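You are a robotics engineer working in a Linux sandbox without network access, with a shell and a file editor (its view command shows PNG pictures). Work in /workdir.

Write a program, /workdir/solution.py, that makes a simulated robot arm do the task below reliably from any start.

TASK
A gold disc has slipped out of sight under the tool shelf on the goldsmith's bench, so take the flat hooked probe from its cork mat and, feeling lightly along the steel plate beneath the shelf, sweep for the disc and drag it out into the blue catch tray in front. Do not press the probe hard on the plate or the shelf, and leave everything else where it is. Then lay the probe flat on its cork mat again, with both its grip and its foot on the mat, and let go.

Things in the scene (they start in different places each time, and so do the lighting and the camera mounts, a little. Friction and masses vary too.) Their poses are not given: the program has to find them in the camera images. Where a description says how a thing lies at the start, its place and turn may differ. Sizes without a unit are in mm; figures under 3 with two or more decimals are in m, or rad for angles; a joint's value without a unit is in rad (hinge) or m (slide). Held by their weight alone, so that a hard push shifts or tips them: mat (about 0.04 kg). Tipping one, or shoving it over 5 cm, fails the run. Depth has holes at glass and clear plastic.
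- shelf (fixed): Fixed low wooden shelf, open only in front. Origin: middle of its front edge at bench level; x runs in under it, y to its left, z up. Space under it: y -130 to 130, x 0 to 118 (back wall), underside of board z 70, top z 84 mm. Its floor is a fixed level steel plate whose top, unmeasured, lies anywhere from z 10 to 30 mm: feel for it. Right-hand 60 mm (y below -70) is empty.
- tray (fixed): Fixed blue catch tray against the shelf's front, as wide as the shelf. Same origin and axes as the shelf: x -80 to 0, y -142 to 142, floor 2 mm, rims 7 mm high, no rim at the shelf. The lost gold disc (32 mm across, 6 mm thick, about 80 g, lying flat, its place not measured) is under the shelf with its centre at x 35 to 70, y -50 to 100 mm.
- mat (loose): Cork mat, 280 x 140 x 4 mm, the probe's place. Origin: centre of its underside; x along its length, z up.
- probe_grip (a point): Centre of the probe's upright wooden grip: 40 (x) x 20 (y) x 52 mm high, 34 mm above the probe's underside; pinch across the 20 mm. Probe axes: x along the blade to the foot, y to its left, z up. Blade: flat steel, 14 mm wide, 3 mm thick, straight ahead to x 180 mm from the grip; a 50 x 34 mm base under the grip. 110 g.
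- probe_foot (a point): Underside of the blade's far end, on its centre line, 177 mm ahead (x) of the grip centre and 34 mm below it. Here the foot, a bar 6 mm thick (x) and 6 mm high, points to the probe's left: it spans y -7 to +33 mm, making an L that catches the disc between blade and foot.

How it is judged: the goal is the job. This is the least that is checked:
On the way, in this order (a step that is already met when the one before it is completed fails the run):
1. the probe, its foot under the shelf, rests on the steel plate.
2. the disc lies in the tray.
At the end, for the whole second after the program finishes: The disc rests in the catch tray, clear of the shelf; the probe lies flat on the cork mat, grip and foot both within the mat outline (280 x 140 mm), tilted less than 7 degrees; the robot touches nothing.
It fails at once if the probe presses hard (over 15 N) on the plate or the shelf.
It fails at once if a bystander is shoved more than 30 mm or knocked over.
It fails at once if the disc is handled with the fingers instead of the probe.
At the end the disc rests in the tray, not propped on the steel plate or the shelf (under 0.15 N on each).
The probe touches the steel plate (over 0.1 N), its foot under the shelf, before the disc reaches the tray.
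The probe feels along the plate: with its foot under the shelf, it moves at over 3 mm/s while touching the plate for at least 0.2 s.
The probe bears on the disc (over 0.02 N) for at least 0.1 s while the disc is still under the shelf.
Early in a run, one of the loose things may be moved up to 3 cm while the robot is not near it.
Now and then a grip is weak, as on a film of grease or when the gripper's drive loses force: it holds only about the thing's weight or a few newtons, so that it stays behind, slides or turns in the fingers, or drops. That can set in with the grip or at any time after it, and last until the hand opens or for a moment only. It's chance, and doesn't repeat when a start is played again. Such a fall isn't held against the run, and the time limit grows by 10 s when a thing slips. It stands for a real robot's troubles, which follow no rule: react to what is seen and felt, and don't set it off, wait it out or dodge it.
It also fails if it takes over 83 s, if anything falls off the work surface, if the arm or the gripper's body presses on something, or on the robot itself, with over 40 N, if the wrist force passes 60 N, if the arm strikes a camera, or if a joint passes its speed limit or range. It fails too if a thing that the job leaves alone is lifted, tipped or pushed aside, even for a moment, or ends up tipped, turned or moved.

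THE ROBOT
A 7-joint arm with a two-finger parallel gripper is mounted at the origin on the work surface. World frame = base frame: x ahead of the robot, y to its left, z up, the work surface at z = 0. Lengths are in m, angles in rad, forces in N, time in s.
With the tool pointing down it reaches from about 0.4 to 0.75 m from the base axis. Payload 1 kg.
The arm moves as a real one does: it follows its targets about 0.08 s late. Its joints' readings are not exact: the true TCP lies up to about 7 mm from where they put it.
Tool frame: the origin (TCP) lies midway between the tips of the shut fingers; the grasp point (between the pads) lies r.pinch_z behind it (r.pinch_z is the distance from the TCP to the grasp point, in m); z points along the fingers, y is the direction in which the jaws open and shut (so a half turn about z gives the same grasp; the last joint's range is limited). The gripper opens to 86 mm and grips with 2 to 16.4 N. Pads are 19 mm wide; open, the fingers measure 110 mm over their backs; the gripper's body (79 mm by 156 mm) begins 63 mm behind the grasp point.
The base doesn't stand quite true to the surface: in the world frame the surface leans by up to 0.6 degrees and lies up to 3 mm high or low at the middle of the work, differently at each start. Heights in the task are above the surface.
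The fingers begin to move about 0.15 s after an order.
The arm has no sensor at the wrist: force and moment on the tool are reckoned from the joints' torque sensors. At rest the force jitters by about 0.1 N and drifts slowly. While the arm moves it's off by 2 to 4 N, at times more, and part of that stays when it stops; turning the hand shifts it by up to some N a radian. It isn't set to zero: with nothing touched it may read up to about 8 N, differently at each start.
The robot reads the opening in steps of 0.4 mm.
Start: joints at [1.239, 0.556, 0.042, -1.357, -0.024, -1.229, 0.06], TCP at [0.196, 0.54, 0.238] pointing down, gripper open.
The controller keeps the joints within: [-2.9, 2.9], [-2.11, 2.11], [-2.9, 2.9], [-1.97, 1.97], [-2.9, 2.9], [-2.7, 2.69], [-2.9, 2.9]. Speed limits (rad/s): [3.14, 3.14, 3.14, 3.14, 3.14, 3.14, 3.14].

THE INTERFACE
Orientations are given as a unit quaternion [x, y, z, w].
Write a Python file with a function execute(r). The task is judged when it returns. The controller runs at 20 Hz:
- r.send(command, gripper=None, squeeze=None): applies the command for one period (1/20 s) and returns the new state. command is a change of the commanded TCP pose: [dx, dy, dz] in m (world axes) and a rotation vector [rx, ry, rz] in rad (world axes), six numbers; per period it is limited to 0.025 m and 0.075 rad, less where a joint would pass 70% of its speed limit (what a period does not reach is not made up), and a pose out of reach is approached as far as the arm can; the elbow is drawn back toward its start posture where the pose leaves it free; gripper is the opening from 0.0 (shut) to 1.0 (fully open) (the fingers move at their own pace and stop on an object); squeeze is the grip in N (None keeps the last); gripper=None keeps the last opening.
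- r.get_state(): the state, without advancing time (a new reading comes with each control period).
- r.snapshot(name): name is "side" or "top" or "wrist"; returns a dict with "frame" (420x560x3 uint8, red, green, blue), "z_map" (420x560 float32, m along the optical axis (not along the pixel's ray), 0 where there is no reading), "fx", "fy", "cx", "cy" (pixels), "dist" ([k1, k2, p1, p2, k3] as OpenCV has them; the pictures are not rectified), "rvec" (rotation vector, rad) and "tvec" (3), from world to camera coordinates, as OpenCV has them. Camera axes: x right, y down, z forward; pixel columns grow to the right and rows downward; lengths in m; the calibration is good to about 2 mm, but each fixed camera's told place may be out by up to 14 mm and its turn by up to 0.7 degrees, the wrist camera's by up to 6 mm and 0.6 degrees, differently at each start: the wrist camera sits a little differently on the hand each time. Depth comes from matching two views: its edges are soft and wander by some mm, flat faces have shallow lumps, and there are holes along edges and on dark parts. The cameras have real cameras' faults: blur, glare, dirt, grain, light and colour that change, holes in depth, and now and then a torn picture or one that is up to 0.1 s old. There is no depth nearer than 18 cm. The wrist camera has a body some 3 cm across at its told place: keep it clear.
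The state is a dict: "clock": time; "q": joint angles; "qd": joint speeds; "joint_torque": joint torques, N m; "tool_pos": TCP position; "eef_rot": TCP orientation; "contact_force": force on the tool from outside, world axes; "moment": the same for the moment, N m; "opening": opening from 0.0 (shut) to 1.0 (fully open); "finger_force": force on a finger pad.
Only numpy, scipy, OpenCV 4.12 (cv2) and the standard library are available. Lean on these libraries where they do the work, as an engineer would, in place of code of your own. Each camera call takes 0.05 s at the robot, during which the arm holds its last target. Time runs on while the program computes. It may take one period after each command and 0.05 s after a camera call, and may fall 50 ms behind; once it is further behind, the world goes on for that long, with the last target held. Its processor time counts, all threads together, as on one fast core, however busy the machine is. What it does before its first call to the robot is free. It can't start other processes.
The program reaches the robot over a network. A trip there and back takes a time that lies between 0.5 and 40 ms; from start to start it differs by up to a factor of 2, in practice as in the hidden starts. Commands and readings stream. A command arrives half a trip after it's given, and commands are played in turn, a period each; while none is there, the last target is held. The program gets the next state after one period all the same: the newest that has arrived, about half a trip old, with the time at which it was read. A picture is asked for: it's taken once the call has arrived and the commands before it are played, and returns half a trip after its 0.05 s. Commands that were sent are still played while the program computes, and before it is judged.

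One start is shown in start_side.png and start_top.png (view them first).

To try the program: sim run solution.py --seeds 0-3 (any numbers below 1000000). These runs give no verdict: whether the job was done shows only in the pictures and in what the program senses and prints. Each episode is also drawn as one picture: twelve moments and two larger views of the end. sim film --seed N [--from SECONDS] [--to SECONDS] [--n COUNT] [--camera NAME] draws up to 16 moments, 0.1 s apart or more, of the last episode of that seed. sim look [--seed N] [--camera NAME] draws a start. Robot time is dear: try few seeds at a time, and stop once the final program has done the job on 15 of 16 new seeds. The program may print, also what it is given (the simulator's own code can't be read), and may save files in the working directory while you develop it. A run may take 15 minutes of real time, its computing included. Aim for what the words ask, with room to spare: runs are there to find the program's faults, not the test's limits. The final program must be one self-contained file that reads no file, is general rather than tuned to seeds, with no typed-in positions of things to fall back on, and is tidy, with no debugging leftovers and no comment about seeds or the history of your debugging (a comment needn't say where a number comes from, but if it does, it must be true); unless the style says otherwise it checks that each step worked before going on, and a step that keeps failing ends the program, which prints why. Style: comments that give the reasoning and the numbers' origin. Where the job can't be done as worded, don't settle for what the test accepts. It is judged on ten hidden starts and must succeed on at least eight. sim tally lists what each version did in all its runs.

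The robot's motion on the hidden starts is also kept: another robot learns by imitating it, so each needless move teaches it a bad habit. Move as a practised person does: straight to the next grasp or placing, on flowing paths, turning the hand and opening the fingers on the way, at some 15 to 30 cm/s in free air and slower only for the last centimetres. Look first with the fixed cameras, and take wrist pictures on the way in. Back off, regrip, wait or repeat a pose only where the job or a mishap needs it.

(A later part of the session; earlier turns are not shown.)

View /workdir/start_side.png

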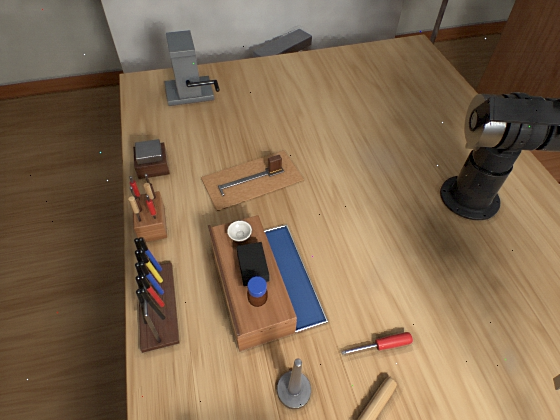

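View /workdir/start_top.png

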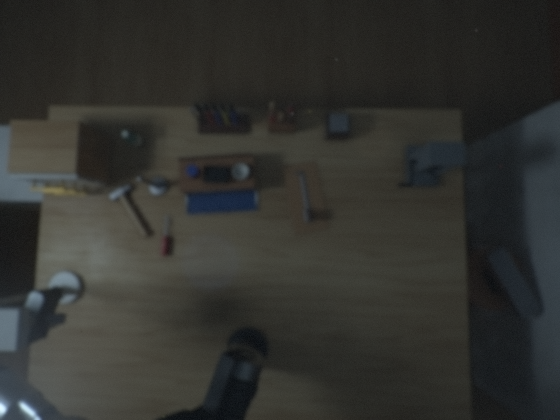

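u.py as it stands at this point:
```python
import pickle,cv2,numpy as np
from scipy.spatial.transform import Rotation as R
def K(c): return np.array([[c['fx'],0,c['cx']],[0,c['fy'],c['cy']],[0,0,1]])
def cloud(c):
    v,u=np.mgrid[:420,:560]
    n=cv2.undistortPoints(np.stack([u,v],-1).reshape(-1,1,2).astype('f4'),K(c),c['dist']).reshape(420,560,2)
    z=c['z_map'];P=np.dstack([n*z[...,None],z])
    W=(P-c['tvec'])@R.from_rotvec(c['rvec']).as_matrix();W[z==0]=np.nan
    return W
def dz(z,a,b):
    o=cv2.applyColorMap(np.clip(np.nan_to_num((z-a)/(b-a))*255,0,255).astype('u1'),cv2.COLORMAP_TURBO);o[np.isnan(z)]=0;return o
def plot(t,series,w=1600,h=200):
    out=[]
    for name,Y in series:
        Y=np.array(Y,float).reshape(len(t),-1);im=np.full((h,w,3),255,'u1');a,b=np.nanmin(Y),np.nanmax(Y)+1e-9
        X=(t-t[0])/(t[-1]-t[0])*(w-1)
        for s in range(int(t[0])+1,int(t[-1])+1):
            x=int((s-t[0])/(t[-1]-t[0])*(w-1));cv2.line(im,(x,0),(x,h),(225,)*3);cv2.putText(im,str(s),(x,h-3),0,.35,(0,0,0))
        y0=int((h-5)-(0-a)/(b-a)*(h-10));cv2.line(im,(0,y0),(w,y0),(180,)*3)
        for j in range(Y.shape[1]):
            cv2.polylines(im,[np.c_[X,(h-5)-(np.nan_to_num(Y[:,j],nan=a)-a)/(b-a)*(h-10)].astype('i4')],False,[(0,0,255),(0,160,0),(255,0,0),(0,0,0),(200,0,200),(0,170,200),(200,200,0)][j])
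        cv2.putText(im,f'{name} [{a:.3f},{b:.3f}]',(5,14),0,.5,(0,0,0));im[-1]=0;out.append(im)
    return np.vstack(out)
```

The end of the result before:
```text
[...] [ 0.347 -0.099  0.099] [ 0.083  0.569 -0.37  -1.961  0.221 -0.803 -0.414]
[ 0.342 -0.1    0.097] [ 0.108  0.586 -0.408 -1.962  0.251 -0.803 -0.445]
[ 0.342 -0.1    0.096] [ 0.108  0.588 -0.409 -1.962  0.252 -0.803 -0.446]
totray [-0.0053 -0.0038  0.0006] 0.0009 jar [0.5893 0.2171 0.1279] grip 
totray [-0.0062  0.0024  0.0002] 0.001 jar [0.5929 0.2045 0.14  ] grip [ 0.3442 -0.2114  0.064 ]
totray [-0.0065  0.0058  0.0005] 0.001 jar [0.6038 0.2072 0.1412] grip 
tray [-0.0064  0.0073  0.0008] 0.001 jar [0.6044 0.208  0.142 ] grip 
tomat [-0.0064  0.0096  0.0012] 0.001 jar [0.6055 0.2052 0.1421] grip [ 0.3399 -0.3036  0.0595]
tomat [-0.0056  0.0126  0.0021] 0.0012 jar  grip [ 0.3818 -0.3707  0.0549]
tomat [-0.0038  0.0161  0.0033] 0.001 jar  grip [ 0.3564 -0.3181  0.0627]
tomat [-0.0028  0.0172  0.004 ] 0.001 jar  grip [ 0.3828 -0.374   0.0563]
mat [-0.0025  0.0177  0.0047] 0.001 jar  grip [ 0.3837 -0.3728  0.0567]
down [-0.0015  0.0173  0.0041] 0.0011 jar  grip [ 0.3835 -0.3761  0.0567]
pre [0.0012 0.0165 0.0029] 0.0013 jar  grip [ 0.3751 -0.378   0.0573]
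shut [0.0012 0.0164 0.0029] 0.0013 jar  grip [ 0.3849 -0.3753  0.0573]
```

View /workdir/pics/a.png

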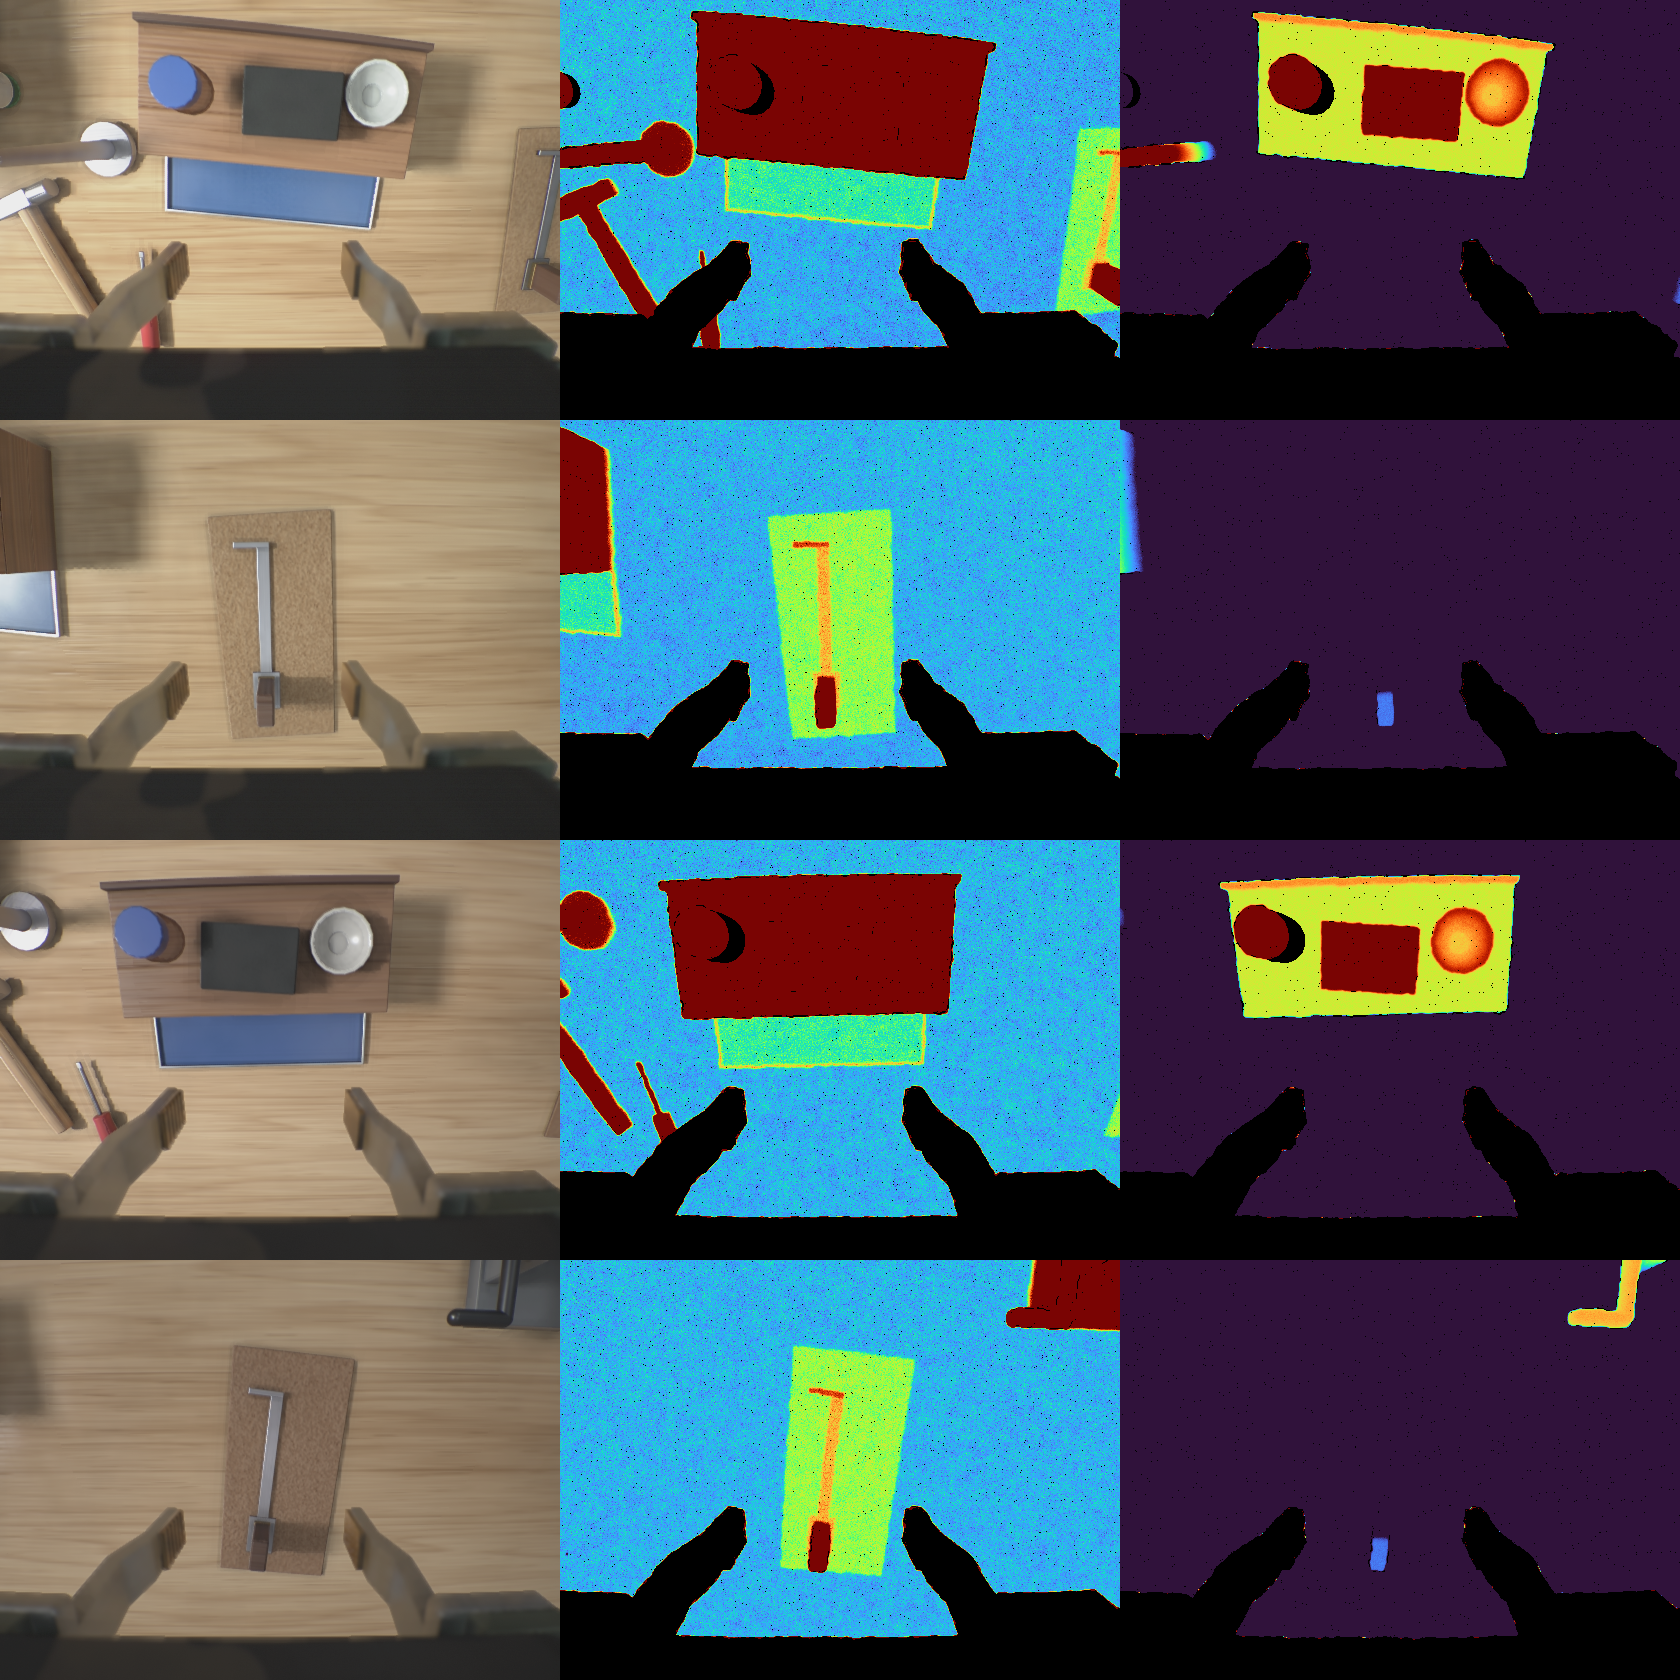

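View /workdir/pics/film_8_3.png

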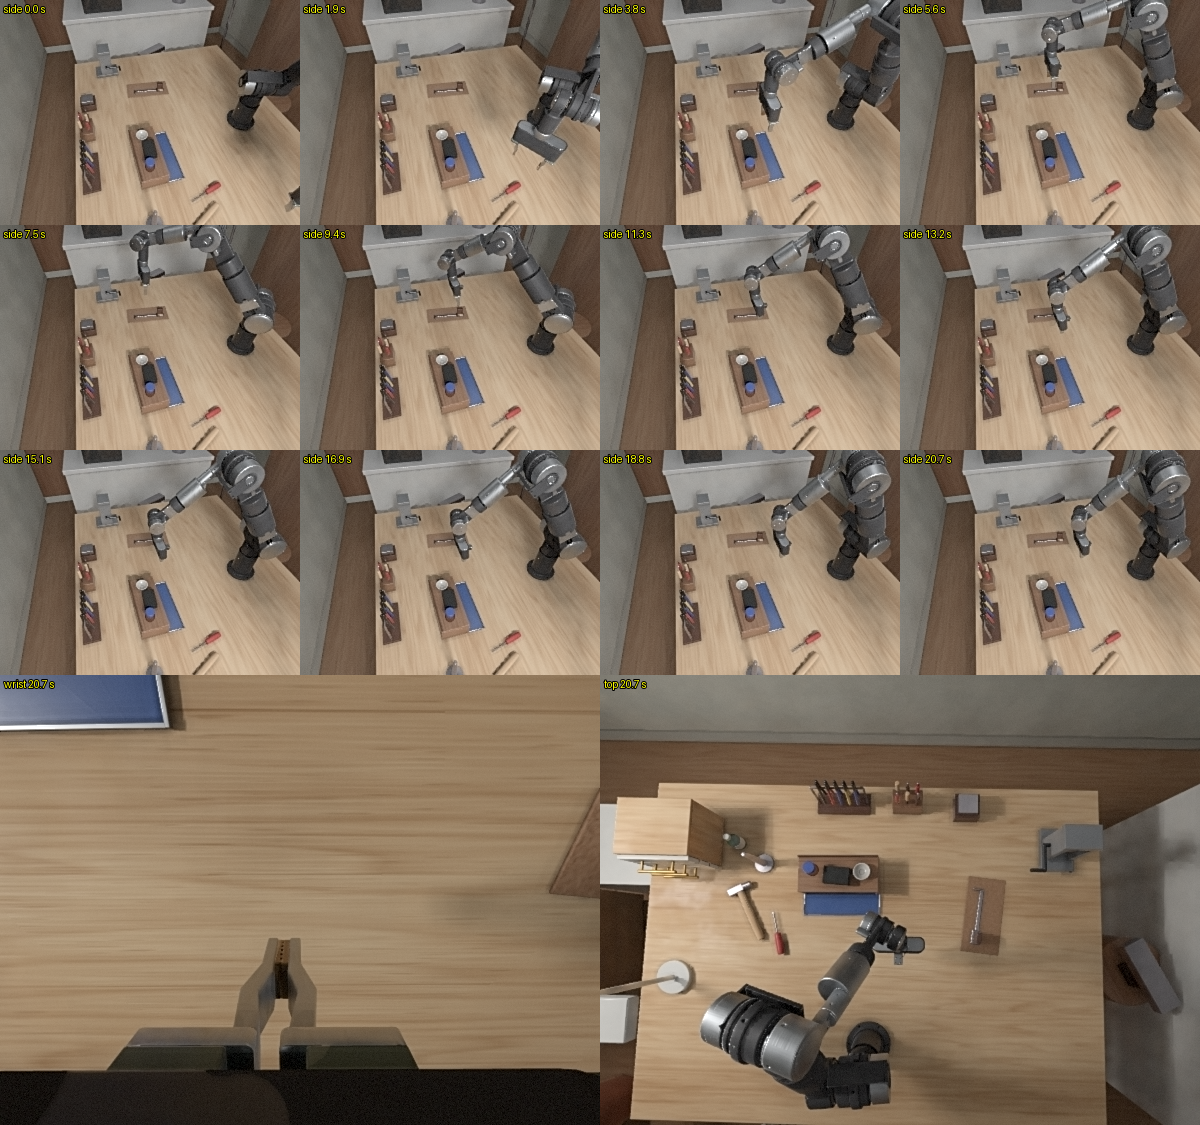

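```bash
cd /workdir; cat > v5.py <<'E'
from u import *
import glob,itertools
log=sum([pickle.load(open(f,'rb'))[0] for f in glob.glob('data/ex1*')],[])[::3]
q=np.array([l['q'] for l in log]);P=np.array([l['tool_pos'] for l in log]);Q=R.from_quat([l['eef_rot'] for l in log])
best=[]
for sg in itertools.product((1,-1),repeat=7):
    F=[];c=R.identity(len(q))
    for j,a in enumerate('zyzyzyz'): c=c*R.from_euler(a,(q[:,j]*sg[j])[:,None]);F.append(c)
    d=c.inv()*Q;best.append(((d*d.mean().inv()).magnitude().max(),sg,F,d.mean().as_rotvec()))
best.sort(key=lambda b:b[0])
for e,sg,F,d in best[:3]:
    A=np.concatenate([np.tile(np.eye(3),(len(q),1,1))]+[f.as_matrix() for f in F],2).reshape(-1,24)
    x=np.linalg.lstsq(A,P.ravel(),rcond=1e-6)[0];print(e,sg,d.round(3),abs(A@x-P.ravel()).max());print(x.reshape(8,3).round(4))
for f in glob.glob('data/s?.pkl'):
    d=pickle.load(open(f,'rb'));c=d['wrist'][0];Rt=R.from_quat(d['s']['eef_rot']).as_matrix();Rm=R.from_rotvec(c['rvec']).as_matrix()
    print(f,(Rt.T@(-Rm.T@c['tvec']-d['s']['tool_pos'])).round(4),(Rt.T@Rm[2]).round(3))
im=[pickle.load(open(f'data/s{i}.pkl','rb'))['wrist'][0]['frame'][200:,:,::-1] for i in range(6)]
cv2.imwrite('pics/a.png',np.vstack([np.hstack(im[:3]),np.hstack(im[3:])]))
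E
python3 v5.py
```

View /workdir/pics/a.png

```text
8.419588343617443e-16 (1, 1, 1, -1, 1, -1, 1) [-0.    -0.     3.142] 7.216449660063518e-16
[[ 0.      0.      0.1411]
 [-0.      0.0471  0.1411]
 [ 0.      0.0471  0.2266]
 [-0.     -0.0363  0.2266]
 [-0.     -0.0363  0.1759]
 [ 0.     -0.0229  0.1759]
 [-0.     -0.0229  0.1546]
 [-0.     -0.      0.1546]]
0.23075850306366538 (1, -1, 1, 1, 1, 1, 1) [ 0.306 -0.006  3.127] 0.02286611049986309
[[ 0.0077  0.0048 -0.025 ]
 [ 0.8789  0.0199 -0.025 ]
 [-0.7573  0.0199 -0.0803]
 [ 0.4087  0.1466 -0.0803]
 [ 0.2552  0.1466  0.0738]
 [ 0.0314 -0.1687  0.0738]
 [-0.1562 -0.1687 -0.1875]
 [ 0.0246 -0.0166 -0.1875]]
0.4632114523936167 (1, 1, 1, -1, -1, -1, 1) [-2.000e-03 -5.800e-02 -3.117e+00] 0.005938409301130043
[[ 0.0021  0.0019  0.126 ]
 [ 0.0557  0.0475  0.126 ]
 [-0.0709  0.0475  0.2206]
 [ 0.0852 -0.0583  0.2206]
 [ 0.5117 -0.0583  0.1963]
 [-0.5083  0.0016  0.1963]
 [ 0.0896  0.0016  0.1224]
 [ 0.0117 -0.0049  0.1224]]
data/s5.pkl [ 0.067   0.0081 -0.145 ] [-0.26  -0.     0.966]
data/s3.pkl [ 0.067   0.0081 -0.1452] [-0.26  -0.     0.966]
data/s1.pkl [ 0.0671  0.0081 -0.1455] [-0.259 -0.     0.966]
data/s0.pkl [ 0.0671  0.0081 -0.1453] [-0.259 -0.     0.966]
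data/s4.pkl [ 0.067   0.0081 -0.145 ] [-0.26  -0.     0.966]
data/s2.pkl [ 0.0671  0.0082 -0.1455] [-0.259 -0.     0.966]
```

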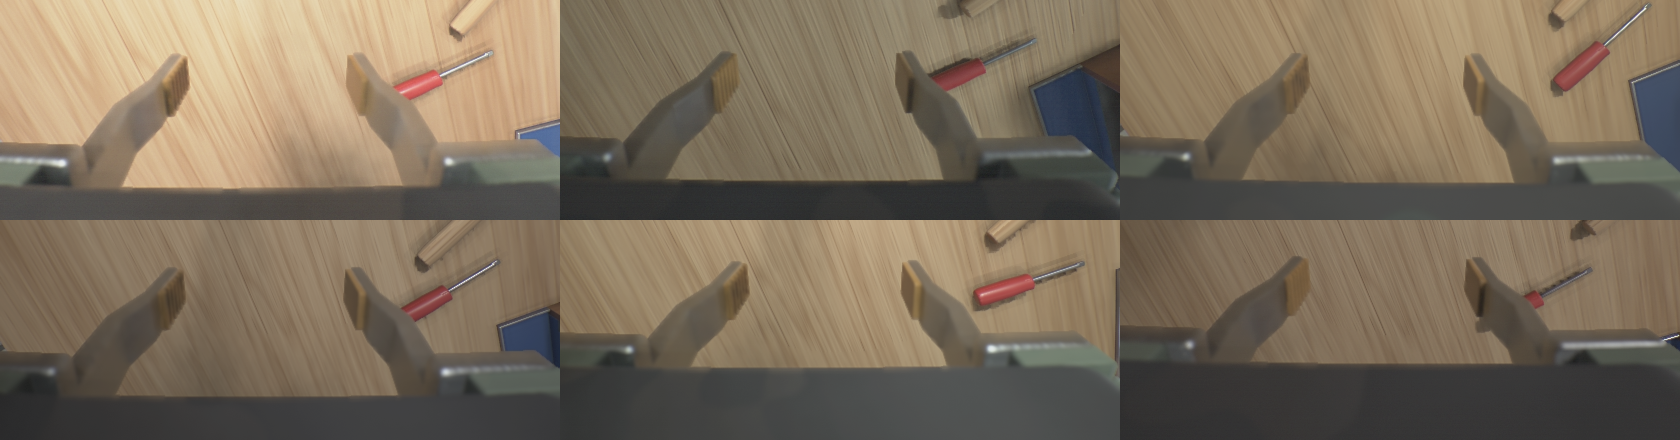

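```bash
cd /workdir; cat > p1.py <<'E'
from collections import deque

import cv2
import numpy as np
from scipy.optimize import least_squares
from scipy.spatial.transform import Rotation

DT = 0.05

# Sizes from the task description, in m.
SHELF_TOP, SHELF_HALF_WIDTH = 0.084, 0.142
PLATE_LOW, PLATE_HIGH = 0.010, 0.030
TRAY_DEPTH, TRAY_FLOOR = 0.080, 0.002
MAT_HALF, MAT_TOP = np.array([0.140, 0.070]), 0.004
FOOT_X, GRIP_Z, GRIP_TOP, BLADE_TOP = 0.177, 0.034, 0.060, 0.003
DISC_RADIUS = 0.016
SHELF_DEPTH = 0.130  # 118 mm of space and a back wall taken as thick as the 12 mm sides

# Arm geometry, fitted to logged joint angles and tool poses. With the wrist nearer
# to the shoulder than WRIST_MIN the elbow is at its stop and tracking gets poor.
SHOULDER, HAND_LENGTH, WRIST_MIN = np.array([0, 0, 0.282]), 0.309, 0.468


class Failure(Exception):
    """A step keeps failing; the text says which."""


# ------------------------------------------------------------------------ poses
# A pose is a 4x4 matrix. The "hand" frame is the tool frame turned over, so that
# with the fingers down its z is up and its x points to the wrist camera's side.
# The "probe" frame has the probe's axes and its origin at probe_foot.

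def pose(x=0.0, y=0.0, z=0.0, yaw=0.0, pitch=0.0, roll=0.0):
    """Positive pitch dips the x axis."""
    T = np.eye(4)
    T[:3, :3] = Rotation.from_euler("ZYX", [yaw, pitch, roll]).as_matrix()
    T[:3, 3] = x, y, z
    return T


def coords(T):
    return np.r_[T[:3, 3], Rotation.from_matrix(T[:3, :3]).as_euler("ZYX")]


def to_local(T, points):
    return (points - T[:3, 3]) @ T[:3, :3]


def to_world(T, points):
    return np.asarray(points) @ T[:3, :3].T + T[:3, 3]


def distance(A, B):
    return np.linalg.norm(A[:3, 3] - B[:3, 3])


inv = np.linalg.inv


# ------------------------------------------------------------------- perception

class View:
    """One picture, as points in the frame of the bench plane that it shows.

    Measuring from that plane takes the bench's lean and most of the camera's
    mounting error out of all heights.
    """
    _rays = {}

    def __init__(self, shot, shift=np.zeros(3)):
        self.rgb, self.depth = shot["frame"], shot["z_map"]
        self.K = np.array([[shot["fx"], 0, shot["cx"]], [0, shot["fy"], shot["cy"]], [0, 0, 1]])
        self.dist = np.asarray(shot["dist"], float)
        self.rays = self._pixel_rays()
        self.camera = np.eye(4)
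        self.camera[:3, :3] = Rotation.from_rotvec(shot["rvec"]).as_matrix().T
        self.camera[:3, 3] = shift - self.camera[:3, :3] @ shot["tvec"]
        self.valid = self.depth > 0
        self.bench = self._fit_bench()
        self.eye = inv(self.bench) @ self.camera
        self.points = cv2.transform(self.rays * self.depth[..., None], self.eye[:3])
        self.height = np.where(self.valid, self.points[..., 2], -1)

    def _pixel_rays(self):
        key = self.K.tobytes()
        if key not in self._rays:
            size = self.depth.shape[::-1]
            x, y = cv2.initInverseRectificationMap(self.K, self.dist, None, np.eye(3), size, cv2.CV_32FC1)
            self._rays[key] = np.dstack([x, y, np.ones_like(x)])
        return self._rays[key]

    def _fit_bench(self):
        """Plane fit in a narrowing band, which sheds whatever lies on the bench."""
        some = np.s_[::6, ::6]
        p = to_world(self.camera, (self.rays[some] * self.depth[some][..., None])[self.valid[some]])
        p = p[(abs(p[:, 2]) < 0.04) & (np.hypot(p[:, 0], p[:, 1]) < 1.0)]
        if len(p) < 100:
            return np.eye(4)
        A = np.c_[p[:, :2], np.ones(len(p))]
        plane = np.array([0, 0, np.median(p[:, 2])])
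        for band in (0.015, 0.006, 0.003, 0.002, 0.002, 0.002):
            near = abs(p[:, 2] - A @ plane) < band
            plane = np.linalg.lstsq(A[near], p[near, 2], rcond=None)[0]
        return pose(z=plane[2], pitch=-plane[0], roll=plane[1])

    def smooth_height(self, size):
        """Box-filtered height, which also closes small holes; -1 in large ones."""
        weight = cv2.blur(self.valid.astype(np.float32), (size, size))
        total = cv2.blur(self.height * self.valid, (size, size))
        return np.where(weight > 0.3, total / np.maximum(weight, 0.3), -1)

    def on_level(self, rows, cols, z):
        """Where the rays of these pixels meet the level z above the bench."""
        d = self.rays[rows, cols] @ self.eye[:3, :3].T
        return self.eye[:3, 3] + d * ((z - self.eye[2, 3]) / d[:, 2:])

    def pixels(self, world_points):
        p = to_local(self.camera, np.reshape(world_points, (-1, 3)))
        return cv2.projectPoints(p, np.zeros(3), np.zeros(3), self.K, self.dist)[0][:, 0]


def blobs(mask, least):
    """The connected parts of a mask that have at least so many pixels, largest first."""
    _, labels, stats, _ = cv2.connectedComponentsWithStats(mask.astype(np.uint8), connectivity=4)
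    for i in 1 + np.argsort(-stats[1:, cv2.CC_STAT_AREA]):
        if stats[i, cv2.CC_STAT_AREA] >= least:
            yield labels == i


def bounding_box(points):
    """Centre, length, width and direction (away from the robot) of the tightest rectangle."""
    centre, (a, b), angle = cv2.minAreaRect(points[:, :2].astype(np.float32))
    yaw = np.radians(angle) + (np.pi / 2 if a < b else 0)
    return np.array(centre), max(a, b), min(a, b), outward(yaw, centre)


def outward(yaw, place):
    """Of yaw and its opposite, the one that points away from the robot at this place."""
    radial = np.arctan2(place[1], place[0])
    return radial + (yaw - radial + np.pi / 2) % np.pi - np.pi / 2


def fit_rectangle(view, mask, z, half, guess):
    """Fit a level rectangle of known half sizes to the outline of a mask.

    Soft depth edges make the outline too large or small all round, so that margin
    is fitted too. Returns the pose of the centre at bench level, or None unless
    three sides are seen.
    """
    contours, _ = cv2.findContours(mask.astype(np.uint8), cv2.RETR_EXTERNAL, cv2.CHAIN_APPROX_NONE)
    cols, rows = max(contours, key=len)[::2, 0].T
    inside = (rows > 2) & (cols > 2) & (rows < mask.shape[0] - 3) & (cols < mask.shape[1] - 3)
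    if inside.sum() < 40:
        return None
    outline = view.on_level(rows[inside], cols[inside], z)

    def beyond_sides(v):
        p = to_local(pose(v[0], v[1], 0, v[2]), outline)[:, :2]
        return np.c_[p - half, -p - half] - v[3]

    v = np.r_[guess, 0]
    for scale in (0.008, 0.0015):
        v = least_squares(lambda v: np.r_[beyond_sides(v).max(1), v[3]], v, loss="cauchy",
                          f_scale=scale, x_scale=[1, 1, 8, 1], max_nfev=12).x
    off = beyond_sides(v)
    fits = abs(off.max(1)) < 0.003
    sides_seen = (np.bincount(off.argmax(1)[fits], minlength=4) >= 8).sum()
    if fits.mean() < 0.6 or sides_seen < 3 or abs(v[3]) > 0.004:
        return None
    return view.bench @ pose(v[0], v[1], 0, v[2])


def spot_shelf(view):
    """Rough shelf pose from a fixed camera: a raised slab of its size, blue in front."""
    for blob in blobs(abs(view.smooth_height(3) - 0.115) < 0.042, 600):
        top = view.points[blob & (abs(view.height - SHELF_TOP) < 0.007)]
        if len(top) < 300:
            continue
        centre, length, width, along = bounding_box(top)
        if abs(length - 2 * SHELF_HALF_WIDTH) > 0.03 or abs(width - SHELF_DEPTH) > 0.03:
            continue
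        shelf = view.bench @ pose(*centre, 0, outward(along + np.pi / 2, centre)) @ pose(-SHELF_DEPTH / 2)
        return shelf
    return None


def measure_shelf(view, rough):
    """Shelf pose from the outline of its top in a wrist picture."""
    middle = coords(inv(view.bench) @ rough @ pose(SHELF_DEPTH / 2))
    for blob in blobs(view.height > SHELF_TOP - 0.006, 3000):
        found = fit_rectangle(view, blob, SHELF_TOP, [SHELF_DEPTH / 2, SHELF_HALF_WIDTH], middle[[0, 1, 3]])
        if found is not None and distance(found @ pose(-SHELF_DEPTH / 2), rough) < 0.05:
            return found @ pose(-SHELF_DEPTH / 2)
    return None


def measure_mat(view):
    """Mat pose from a wrist picture, whose depth resolves the mat's 4 mm step."""
    height = view.smooth_height(5)
    for blob in blobs(height > MAT_TOP / 2, 5000):
        cork = view.points[blob & view.valid & (abs(height - MAT_TOP) < 0.0015)][::5]
        if len(cork) < 800:
            continue
        centre, length, width, yaw = bounding_box(cork)
        if 0.18 < length < 0.31 and abs(width - 2 * MAT_HALF[1]) < 0.025:
            return fit_rectangle(view, blob, MAT_TOP, MAT_HALF, [*centre, yaw])
    return None


def spot_grips(view):
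    """World places of the tops of all free-standing blocks of the grip's size within reach."""
    found = []
    for blob in blobs(view.smooth_height(3) > 0.038, 15):
        p = view.points[blob & view.valid]
        if not 12 < len(p) < 12000:
            continue
        z = np.percentile(p[:, 2], 85)
        top = p[abs(p[:, 2] - z) < 0.006]
        if not (0.052 < z < 0.098 and len(top) > 8):
            continue
        centre, length, width, _ = bounding_box(top)
        if 0.025 < length < 0.058 and 0.008 < width < 0.036 and 0.25 < np.hypot(*centre) < 0.78:
            found.append(to_world(view.bench, [*top[:, :2].mean(0), np.median(top[:, 2])]))
    return found


def measure_probe(view, near, pitches=(0.0,)):
    """Pose of the upright probe whose grip is nearest to a place, from a wrist picture.

    The grip's top gives the place. The direction is that in which a strip of points
    lies at the blade's level with none at that level beside it.
    """
    grips = [g for g in spot_grips(view) if np.linalg.norm((g - near)[:2]) < 0.08]
    if not grips:
        return None
    top = to_local(view.bench, min(grips, key=lambda g: np.linalg.norm(g - near)))
    height = view.smooth_height(3)
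    d = view.points - top.astype(np.float32)
    reach = np.hypot(d[..., 0], d[..., 1])
    ring = view.valid & (reach > 0.04) & (reach < 0.165)
    d, reach, level = d[ring], reach[ring], height[ring] - top[2]
    bearing = np.degrees(np.arctan2(d[:, 1], d[:, 0])).round().astype(int) % 360
    seen = np.bincount(bearing, minlength=360) + 10

    best = (0, 0, 0, None)
    for pitch in pitches:
        blade_level = (BLADE_TOP - GRIP_TOP) / np.cos(pitch) - reach * np.tan(pitch)
        hit = abs(level - blade_level - 0.0005) < 0.002
        share = np.bincount(bearing[hit], minlength=360) / seen
        share = sum(np.roll(share, k) for k in range(-2, 3)) / 5
        score = share - np.maximum(np.roll(share, 12), np.roll(share, -12))
        if score.max() > best[0]:
            best = (score.max(), np.radians(score.argmax()), pitch, hit)
    score, yaw, pitch, hit = best
    if score < 0.3:
        return None
    for _ in range(3):
        p = to_local(pose(yaw=yaw), d[hit])
        p = p[(p[:, 0] > 0) & (abs(p[:, 1]) < 0.010)]
        yaw += p[:, 0] @ p[:, 1] / (p[:, 0] @ p[:, 0])
    return view.bench @ pose(*top, yaw, pitch) @ pose(FOOT_X, 0, -GRIP_TOP)


def camera_side_error(view, hand_to_camera):
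    """How far to the hand's left the wrist camera really sits from its told place.

    The fingers are too near for depth, so they show as two holes, whose tips must
    lie evenly about the hand's middle. Errors along the other two axes shift the
    grasp and the shelf alike and cancel; this one doesn't, as the jaws centre the probe.
    """
    holes = cv2.morphologyEx((~view.valid).astype(np.uint8), cv2.MORPH_OPEN, np.ones((7, 7)))
    rows, cols = np.nonzero(next(blobs(holes, 1), holes))
    d = view.rays[rows, cols] @ hand_to_camera[:3, :3].T
    p = hand_to_camera[:3, 3] - d * (hand_to_camera[2, 3] / d[:, 2:])
    y = p[(abs(p[:, 0]) < 0.008) & (abs(p[:, 1]) < 0.075), 1]
    if min((y > 0).sum(), (y < 0).sum()) < 100:
        return None
    return -(np.median(y[y > 0]) + np.median(y[y < 0])) / 2
E
cat > t1.py <<'E'
from p1 import *
import pickle,glob,time
np.set_printoptions(precision=4,suppress=True,linewidth=170)
C=lambda T:None if T is None else coords(T)
def hand(s):
    T=np.eye(4);T[:3,:3]=Rotation.from_quat(s['eef_rot']).as_matrix()@np.diag([1,-1,-1]);T[:3,3]=s['tool_pos'];return T
def tm(f,*a):
    t=time.process_time();o=f(*a);TT.setdefault(f.__name__,[]).append(time.process_time()-t);return o
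TT={};cv2.setNumThreads(1)
for i in range(6):
    d=pickle.load(open(f'data/s{i}.pkl','rb'))
    for n in('side','top'):
        v=tm(View,d[n][0]);print(i,n,C(tm(spot_shelf,v)),tm(spot_grips,v))
    for c in d['wrist']:
        v=View(c);H=inv(hand(d['s']))@v.camera;print(tm(camera_side_error,v,H))
for f in glob.glob('data/ex1*'):
    log,pics,top,_=pickle.load(open(f,'rb'));v=View(top);S=spot_shelf(v);G=spot_grips(v)[0]
    for nm,c,s in pics:
        v=tm(View,c);print(nm,'S',C(tm(measure_shelf,v,S)),'M',C(tm(measure_mat,v)),'P',C(tm(measure_probe,v,G)),camera_side_error(v,H))
print({k:(np.median(v).round(3),max(v)) for k,v in TT.items()})
E
OMP_NUM_THREADS=1 python3 t1.py
```

```text
0 side [ 0.5339  0.0596 -0.0004 -0.1161  0.0121  0.0097] [array([ 0.3799, -0.3774,  0.0529])]
0 top [ 0.5498  0.0563  0.0128 -0.1212  0.0037  0.0072] [array([ 0.3883, -0.3813,  0.0697])]
0.0008890999248531671
0.0011121544621367288
1 side [ 0.5176  0.1711 -0.0022  0.1096  0.0135 -0.0009] [array([ 0.3942, -0.3242,  0.0558])]
1 top [ 0.5084  0.1948 -0.0067  0.107   0.0098  0.011 ] [array([ 0.3894, -0.3081,  0.0467])]
-0.005284412938631498
-0.005436092168454351
2 side [ 0.5843  0.1749 -0.0066  0.0711 -0.0118  0.0111] [array([ 0.4925, -0.2703,  0.0433])]
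2 top [ 0.5797  0.169   0.0108  0.0463 -0.0073  0.0093] [array([ 0.4831, -0.2768,  0.0624])]
0.0005303445585889549
0.00021186855131577823
3 side [ 0.5435  0.1179  0.0025  0.0224 -0.0122 -0.0093] [array([ 0.3934, -0.3746,  0.0605])]
3 top [ 0.5421  0.1071  0.0006  0.0149 -0.0079 -0.0053] [array([ 0.3899, -0.3932,  0.0609])]
-0.0007823373718557208
-0.0008350536773254029
4 side [ 0.6254  0.1608 -0.0047 -0.0948  0.0119  0.0026] [array([ 0.4654, -0.2247,  0.0498])]
4 top [ 0.6231  0.1625 -0.0149 -0.1108  0.0093 -0.0019] []
-0.0006354339868817407
-0.000986181933448408
5 side [ 0.5406  0.0591 -0.0048 -0.0544 -0.0013  0.0149] [array([ 0.405 , -0.3543,  0.0426])]
5 top [ 0.5423  0.062  -0.0058 -0.0659  0.001   0.0086] [array([ 0.4024, -0.3493,  0.0482])]
0.00022151724406166418
0.00011355804855080198
totray S None M None P None -0.0008328238341805613
totray S [ 0.6149  0.1634 -0.0085 -0.0944  0.0209 -0.0071] M None P None -0.000793802602362826
totray S [ 0.6167  0.164  -0.008  -0.0938  0.0218 -0.0044] M None P None -0.0007539359683805848
tray S [ 0.619   0.1633 -0.0076 -0.095   0.0224 -0.0035] M [ 0.5248 -0.238  -0.0049  0.0539  0.0227 -0.0001] P None -0.0006758612871073308
tomat S [ 0.6193  0.1674 -0.0074 -0.096   0.0224 -0.0017] M [ 0.525  -0.238  -0.0054  0.0597  0.0224  0.0018] P [ 0.6244 -0.1736 -0.0089  0.2809  0.0215  0.0067] -0.0006240495807755334
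tomat S [ 0.6195  0.1676 -0.0066 -0.0963  0.0223  0.001 ] M None P [ 0.6236 -0.171  -0.009   0.2942  0.0203  0.0095] -0.0005529580423284594
tomat S None M [ 0.5257 -0.2353 -0.0058  0.0607  0.0212  0.007 ] P None -0.0006470069600977568
tomat S None M None P [ 0.6253 -0.169  -0.0081  0.2997  0.0181  0.0127] -0.0005099314382739813
mat S None M [ 0.5263 -0.2343 -0.0051  0.0596  0.0202  0.0086] P [ 0.6243 -0.1663 -0.0077  0.317   0.0173  0.0134] -0.00041134615413404574
down S None M None P [ 0.6252 -0.1693 -0.0077  0.301   0.0175  0.013 ] -0.0006203996799094592
pre S None M None P [ 0.6259 -0.1693 -0.0075  0.3043  0.0176  0.0127] -0.0007612958562423014
shut S None M [ 0.5261 -0.2351 -0.0049  0.0565  0.0201  0.008 ] P [ 0.632  -0.1694 -0.0077  0.3038  0.0176  0.0127] -0.000707564914974969
Traceback (most recent call last):
  File "/workdir/t1.py", line 17, in <module>
    log,pics,top,_=pickle.load(open(f,'rb'));v=View(top);S=spot_shelf(v);G=spot_grips(v)[0]
                                                                           ~~~~~~~~~~~~~^^^
IndexError: list index out of range
```

```bash
cd /workdir; cat > t2.py <<'E'
from p1 import *
import pickle,glob
np.set_printoptions(precision=1,suppress=True,linewidth=200)
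for f in glob.glob('data/ex1*'):
    log,pics,top,_=pickle.load(open(f,'rb'))
    for nm,c,s in pics:
        if nm in('mat','pre'):
            v=View(c);g=to_local(v.bench,spot_grips(v)[0]);p=v.points[v.valid]-[g[0],g[1],0]
            yaw=0.02 if '111' in f else -.08
            p=to_local(pose(yaw=yaw),p)*1000;q=p[abs(p[:,1])<4]
            print(nm,np.array([np.median(q[abs(q[:,0]-x)<2,2]) for x in list(range(-32,40,4))+list(range(50,170,20))]), np.median(p[(abs(abs(p[:,1])-22)<5)&(abs(p[:,0]-90)<40),2]))
    v=View(top)
    for blob in blobs(v.smooth_height(3) > 0.038, 15):
        p=v.points[blob&v.valid]
        if len(p)>5 and len(p)<200:
            z=np.percentile(p[:,2],85);t=p[abs(p[:,2]-z)<.006]
            if len(t):print(len(p),z,bounding_box(t))
E
python3 t2.py 2>&1 | grep -v -i warn
```

```text
  return _methods._mean(a, axis=axis, dtype=dtype,
  ret = ret.dtype.type(ret / rcount)
mat [ nan 49.1 51.2 58.3 59.4 59.5 59.  59.2 59.2 59.2 59.6 59.5 41.2 14.5  7.1  7.3  6.9  6.8  7.4  7.2  7.4  7.   7.5  7.4] 4.017901606857777
pre [ nan  nan 53.8 58.9 59.2 59.1 59.5 59.2 59.3 59.3 59.  59.4 41.2  7.2  7.   7.3  7.   7.4  7.3  7.2  7.3  6.9  7.2  7.1] 4.0712677873671055
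81 0.13589971 (array([0.6, 0.4]), 0.007946871221065521, 0.003090455662459135, np.float64(-1.0036020702051913))
43 0.05910431 (array([ 0.5, -0.2]), 0.030504390597343445, 0.011695885099470615, np.float64(-0.006771752861799651))
19 0.113148324 (array([0.7, 0.5]), 0.017239885404706, 0.010049078613519669, np.float64(1.1130942765773004))
12 0.051904976 (array([0.7, 0.5]), 0.014084458351135254, 0.0039135306142270565, np.float64(-0.4365897075179388))
mat [45.1 47.1 53.6 57.9 58.9 59.  59.1 59.  58.9 58.9 59.  58.9 40.5  7.3  7.   7.3  7.4  7.2  7.1  6.9  6.9  6.8  6.9  5.7] 4.028811817988753
pre [45.4 48.7 55.7 58.6 58.9 59.  59.1 58.8 58.9 58.7 58.8 59.  39.1  6.9  7.1  6.9  6.8  6.9  7.1  6.7  6.7  6.5  6.4  6.1] 3.963686525821686
105 0.14373189 (array([0.7, 0.4]), 0.020968278869986534, 0.008819803595542908, np.float64(0.9722492073239066))
36 0.0622051 (array([ 0.4, -0.4]), 0.02233976125717163, 0.008425379171967506, np.float64(0.010935639555949006))
27 0.10921103 (array([0.7, 0.5]), 0.021083327010273933, 0.008286119438707829, np.float64(1.1334452215213044))
15 0.048342306 (array([0.7, 0.5]), 0.02223997563123703, 0.008865340612828732, np.float64(-0.278098865776816))
10 0.16568169 (array([0.6, 0.7]), 0.00922800600528717, 0.006160984747111797, np.float64(0.5523688049858841))
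```

```bash
cd /workdir; python3 - <<'E'
s=open('p1.py').read()
s=s.replace("FOOT_X, GRIP_Z, GRIP_TOP, BLADE_TOP = 0.177, 0.034, 0.060, 0.003","FOOT_X, GRIP_Z, GRIP_FRONT, BLADE_TOP = 0.177, 0.034, 0.020, 0.003")
s=s.replace("SHELF_DEPTH = 0.130 ","GRIP_TOP = 0.055     # measured in wrist depth pictures\nSHELF_DEPTH = 0.130 ")
s=s.replace("top = p[abs(p[:, 2] - z) < 0.006]","top = p[abs(p[:, 2] - z) < 0.008]").replace("0.052 < z < 0.098","0.048 < z < 0.092").replace("0.025 < length < 0.058 and 0.008 < width","0.018 < length < 0.058 and 0.006 < width")
s=s.replace("""    return view.bench @ pose(*top, yaw, pitch) @ pose(FOOT_X, 0, -GRIP_TOP)""","""
    # Blur rounds the top's edges; the grip's front face, if in sight, fixes x better.
    grip = pose(*top, yaw, pitch)
    p = to_local(grip, view.points[view.valid & (abs(view.height - top[2] + 0.025) < 0.015)])
    face = p[(abs(p[:, 0] - GRIP_FRONT) < 0.010) & (abs(p[:, 1]) < 0.005), 0]
    shift = np.median(face) - GRIP_FRONT if len(face) > 30 else 0
    return view.bench @ grip @ pose(FOOT_X + shift, 0, -GRIP_TOP)""")
s=s.replace("hit = abs(level - blade_level - 0.0005) < 0.002","hit = abs(level - blade_level - 0.0005) < 0.002")
open('p1.py','w').write(s)
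E
OMP_NUM_THREADS=1 python3 t1.py | cut -c1-190
cat > p2.py <<'E'


# ----------------------------------------------------------------------- motion

class Arm:
    """Streams hand poses. Straight legs pass through a 0.45 s smoothing window, which
    rounds their corners and their starts and stops into one flowing path."""
    WINDOW = np.hanning(11)[1:-1] / np.hanning(11).sum()
    TURN_OVER = np.diag([1.0, -1.0, -1.0])

    def __init__(self, r):
        self.r = r
        self.state = r.get_state()
        self.opening = 1.0
        self.goal = self.hand()
        self.sent = deque([coords(self.goal)] * 3, maxlen=3)
        self.queue = deque([self.sent[0]] * len(self.WINDOW), maxlen=len(self.WINDOW))
        self.offset = np.zeros(6)
        self.in_air = True

    def hand(self):
        T = np.eye(4)
        T[:3, :3] = Rotation.from_quat(self.state["eef_rot"]).as_matrix() @ self.TURN_OVER
        T[:3, 3] = self.state["tool_pos"]
        return T

    def step(self, goal=None):
        if goal is not None:
            self.goal = goal
        self.queue.append(coords(self.goal))
        new, old = self.WINDOW @ np.array(self.queue) - self.offset, self.sent[-1]
        turn = Rotation.from_euler("ZYX", new[3:]) * Rotation.from_euler("ZYX", old[3:]).inv()
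        self.state = self.r.send(np.r_[new[:3] - old[:3], turn.as_rotvec()], self.opening, 16.4)
        self.sent.append(new)
        # Commands are increments, so an offset between target and arm stays unless it
        # is learnt. An axis that is moving shows mostly lag and is left out.
        if self.in_air:
            steady = abs(new - self.sent[0]) < 0.002
            self.offset += 0.06 * steady * (coords(self.hand()) - self.sent[0] - self.offset)

    def move(self, goal, speed, turn_rate=0.8):
        a, b = coords(self.goal), coords(goal)
        n = int(np.ceil(max(np.linalg.norm((b - a)[:3]) / speed, abs(b - a)[3:].max() / turn_rate) / DT))
        for i in range(1, n + 1):
            self.step(pose(*(a + (b - a) * i / n)))

    def settle(self, extra=0.1):
        for _ in range(len(self.WINDOW) - 1 + round(extra / DT)):
            self.step()
E
cat > rec.py <<'E'

import pickle as _pk, traceback as _tb
_exec = execute
class _Rec:
    def __init__(s,r): s.r=r;s.log=[];s.pics=[];s.pinch_z=r.pinch_z;s.notes={}
    def send(s,c,gripper=None,squeeze=None):
        o=s.r.send(c,gripper,squeeze);s.log.append(dict(o,cmd=np.array(c),**s.notes));return o
    def get_state(s): return s.r.get_state()
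    def snapshot(s,n):
        o=s.r.snapshot(n);s.pics.append((n,o,s.r.get_state()));return o
def execute(r):
    q=_Rec(r)
    try: _exec(q)
    except Exception: print(_tb.format_exc())
    finally:
        tag='%.5f'%[p for p in q.pics if p[0]=='top'][0][1]['tvec'][0]
        print('tag',tag);_pk.dump((q.log,q.pics),open('/workdir/data/run_%s.pkl'%tag,'wb'))
E
cat > ex2.py <<'E'

def execute(r):
    a=Arm(r);side=View(r.snapshot('side'));top=View(r.snapshot('top'));w=View(r.snapshot('wrist'))
    e=camera_side_error(w,inv(a.hand())@w.camera)
    look=lambda:View(r.snapshot('wrist'),a.hand()[:3,1]*e)
    S=spot_shelf(top);G=spot_grips(side)[0]
    a.move(pose(.36,.38,.24,.5),.3);a.move(S@pose(-.14,0,.24),.3);a.settle();v=look();S=measure_shelf(v,S)
    p=to_local(inv(v.bench)@S,v.points[v.valid]);p=p[(abs(p[:,1])<.1)&(p[:,0]>.003)&(p[:,2]<.04)];pl=np.median(p[:,2]);print('plate',pl,len(p),coords(S))
    a.move(pose(G[0]+.09,G[1],.2),.3);a.settle();v=look();P=measure_probe(v,G);M=measure_mat(v)
    hold=pose(-FOOT_X,0,GRIP_Z,0,.12)@pose(z=-r.pinch_z)
    a.opening=.6;a.move(P@pose(z=.06)@hold,.2);a.settle();P=measure_probe(look(),G);a.move(P@hold,.1);a.settle();look()
    a.opening=0;a.in_air=False;a.settle(.6);look();r.snapshot('side');print(a.state['opening'],a.state['finger_force'])
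    hold=inv(P)@a.hand();a.in_air=True
    a.move(P@pose(z=.04)@hold,.1);a.settle(.3);look();r.snapshot('side')
    a.move(S@pose(-.03,-.2,.045,0,.2)@hold,.2);a.move(S@pose(-.03,-.1,.045,0,.2)@hold,.2);a.settle();look();r.snapshot('side');r.snapshot('top')
    a.move(S@pose(.1,-.1,.04,0,.035)@hold,.1);a.settle(.5);look();r.snapshot('side');a.in_air=False
    r.notes.update(S=S,hold=hold,pl=pl)
    f0=a.state['contact_force'][2];z=.04
    while z>pl-.005 and a.state['contact_force'][2]-f0<5:
        z-=.0004;a.step(S@pose(.1,-.1,z,0,.035)@hold)
    a.settle(.7);look();z+=.001
    a.move(S@pose(.1,.08,z,0,.035)@hold,.07);a.settle(.3);look()
    a.move(S@pose(.05,.083,z,0,.16)@hold,.06)
    a.move(S@pose(-.035,.083,z,0,.2)@hold,.2);a.settle(.5);look();r.snapshot('side');r.snapshot('top')
    a.move(S@pose(-.035,0,.12,0,.16)@hold,.2);a.settle(.2);look();r.snapshot('side');r.snapshot('top')
E
cat p1.py p2.py ex2.py rec.py > run.py; sim run run.py --seeds 3-4
```

```text
0 side [ 0.5339  0.0596 -0.0004 -0.1161  0.0121  0.0097] [array([ 0.3794, -0.3782,  0.052 ])]
0 top [ 0.5498  0.0563  0.0128 -0.1212  0.0037  0.0072] [array([ 0.3867, -0.3808,  0.0687])]
0.0008890999248531671
0.0011121544621367288
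1 side [ 0.5176  0.1711 -0.0022  0.1096  0.0135 -0.0009] [array([ 0.3931, -0.3241,  0.0553])]
1 top [ 0.5084  0.1948 -0.0067  0.107   0.0098  0.011 ] [array([ 0.3889, -0.3085,  0.0461])]
-0.005284412938631498
-0.005436092168454351
2 side [ 0.5843  0.1749 -0.0066  0.0711 -0.0118  0.0111] [array([ 0.4915, -0.2704,  0.0424])]
2 top [ 0.5797  0.169   0.0108  0.0463 -0.0073  0.0093] [array([ 0.4837, -0.2776,  0.0614])]
0.0005303445585889549
0.00021186855131577823
3 side [ 0.5435  0.1179  0.0025  0.0224 -0.0122 -0.0093] [array([ 0.3933, -0.375 ,  0.0603])]
3 top [ 0.5421  0.1071  0.0006  0.0149 -0.0079 -0.0053] [array([ 0.3903, -0.3931,  0.0604])]
-0.0007823373718557208
-0.0008350536773254029
4 side [ 0.6254  0.1608 -0.0047 -0.0948  0.0119  0.0026] [array([ 0.4653, -0.2262,  0.0486])]
4 top [ 0.6231  0.1625 -0.0149 -0.1108  0.0093 -0.0019] [array([ 0.4528, -0.2258,  0.044 ])]
-0.0006354339868817407
-0.000986181933448408
5 side [ 0.5406  0.0591 -0.0048 -0.0544 -0.0013  0.0149] [array([ 0.4047, -0.3538,  0.0418])]
5 top [ 0.5423  0.062  -0.0058 -0.0659  0.001   0.0086] [array([ 0.4015, -0.3489,  0.0479])]
0.00022151724406166418
0.00011355804855080198
totray S None M None P None -0.0008328238341805613
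totray S [ 0.6149  0.1634 -0.0085 -0.0944  0.0209 -0.0071] M None P None -0.000793802602362826
totray S [ 0.6167  0.164  -0.008  -0.0938  0.0218 -0.0044] M None P None -0.0007539359683805848
tray S [ 0.619   0.1633 -0.0076 -0.095   0.0224 -0.0035] M [ 0.5248 -0.238  -0.0049  0.0539  0.0227 -0.0001] P [ 0.3046 -0.318  -0.0028 -2.5408 -0.0194 -0.0117] -0.0006758612871073308
tomat S [ 0.6193  0.1674 -0.0074 -0.096   0.0224 -0.0017] M [ 0.525  -0.238  -0.0054  0.0597  0.0224  0.0018] P [ 0.6288 -0.2248 -0.0042 -0.0124  0.0225  0.0002] -0.0006240495807755334
tomat S [ 0.6195  0.1676 -0.0066 -0.0963  0.0223  0.001 ] M None P [ 0.6287 -0.2223 -0.0045 -0.0005  0.0221  0.0032] -0.0005529580423284594
tomat S None M [ 0.5257 -0.2353 -0.0058  0.0607  0.0212  0.007 ] P None -0.0006470069600977568
tomat S None M None P [ 0.6308 -0.2189 -0.0036  0.014   0.0209  0.0071] -0.0005099314382739813
mat S None M [ 0.5263 -0.2343 -0.0051  0.0596  0.0202  0.0086] P [ 0.6309 -0.2183 -0.0032  0.0178  0.0205  0.0077] -0.00041134615413404574
down S None M None P [ 0.6306 -0.2187 -0.0032  0.0173  0.0205  0.0076] -0.0006203996799094592
pre S None M None P [ 0.6312 -0.2193 -0.003   0.0177  0.0204  0.0072] -0.0007612958562423014
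shut S None M [ 0.5261 -0.2351 -0.0049  0.0565  0.0201  0.008 ] P [ 0.6311 -0.219  -0.003   0.0199  0.0204  0.0073] -0.000707564914974969
totray S None M None P None -0.0009592562958235552
totray S [ 0.5258  0.1184 -0.003   0.0217  0.0066  0.0026] M None P None -0.000882304534237377
totray S [ 0.5303  0.1178 -0.0024  0.0211  0.0066  0.0058] M None P None -0.0007968473230535941
tray S [ 0.5303  0.1196 -0.0018  0.0195  0.0064  0.0073] M None P None -0.0010810051643681678
tomat S [ 0.5312  0.1237 -0.0011  0.0193  0.0061  0.0098] M None P None -0.0010588972819599446
tomat S [0.5328 0.1227 0.0006 0.0194 0.0051 0.0134] M [ 0.4629 -0.4035 -0.006  -0.1078  0.0068  0.0127] P [ 0.5555 -0.4001 -0.0032 -0.1489  0.0073  0.0124] -0.0009443424912471583
tomat S None M [ 0.465  -0.4025 -0.0052 -0.1056  0.0053  0.0157] P None -0.0007773802702952942
tomat S None M None P [ 0.5589 -0.3976 -0.0009 -0.1337  0.0052  0.0168] -0.0007387623945920158
mat S None M [ 0.4667 -0.4022 -0.0037 -0.1052  0.004   0.0174] P [ 0.5599 -0.397  -0.0002 -0.1238  0.0043  0.0174] -0.0007291451421881229
down S None M [ 0.4674 -0.4028 -0.0038 -0.1064  0.004   0.0171] P [ 0.5597 -0.3979 -0.0003 -0.1279  0.0044  0.017 ] -0.0008218413949462669
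pre S None M [ 0.4682 -0.4041 -0.0038 -0.1065  0.0037  0.0165] P [ 0.5608 -0.3991 -0.0003 -0.1278  0.004   0.0164] -0.0008817017739545935
shut S None M [ 0.4685 -0.4041 -0.0039 -0.1074  0.004   0.0162] P [ 0.5608 -0.3997 -0.0003 -0.1371  0.0044  0.0161] -0.0005787772966773215
{'View': (np.float64(0.007), 0.07723001800000007), 'spot_shelf': (np.float64(0.006), 0.008572189000000119), 'spot_grips': (np.float64(0.019), 0.024942921999999923), 'camera_side_error': (np.
seed 3: ran (27.77 s, 0.07 s of it while the program computed)
  peaks (forces smoothed over 0.04 s; joint_speed as a share of its limit): {'wrist_N': 2.63, 'joint_speed': 0.25}
  printed:
    plate 0.019191954284906384 1814 [ 0.52554005  0.11871073 -0.00309569  0.01769943  0.00562221  0.00629076]
    0.23371522094926347 16.348828375339508
    tag -0.12235
seed 4: ran (26.05 s, 0.1 s of it while the program computed)
  peaks (forces smoothed over 0.04 s; joint_speed as a share of its limit): {'wrist_N': 3.37, 'joint_speed': 0.2}
  printed:
    plate 0.02587343007326126 1861 [ 0.61443995  0.16343271 -0.00850426 -0.09699866  0.02058639 -0.00376959]
    0.23371522094926347 16.37222170829773
    tag -0.11154
seed 3 drawn, picture: /workdir/pics/film_10_3.png
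seed 4 drawn, picture: /workdir/pics/film_10_4.png
2 run
```

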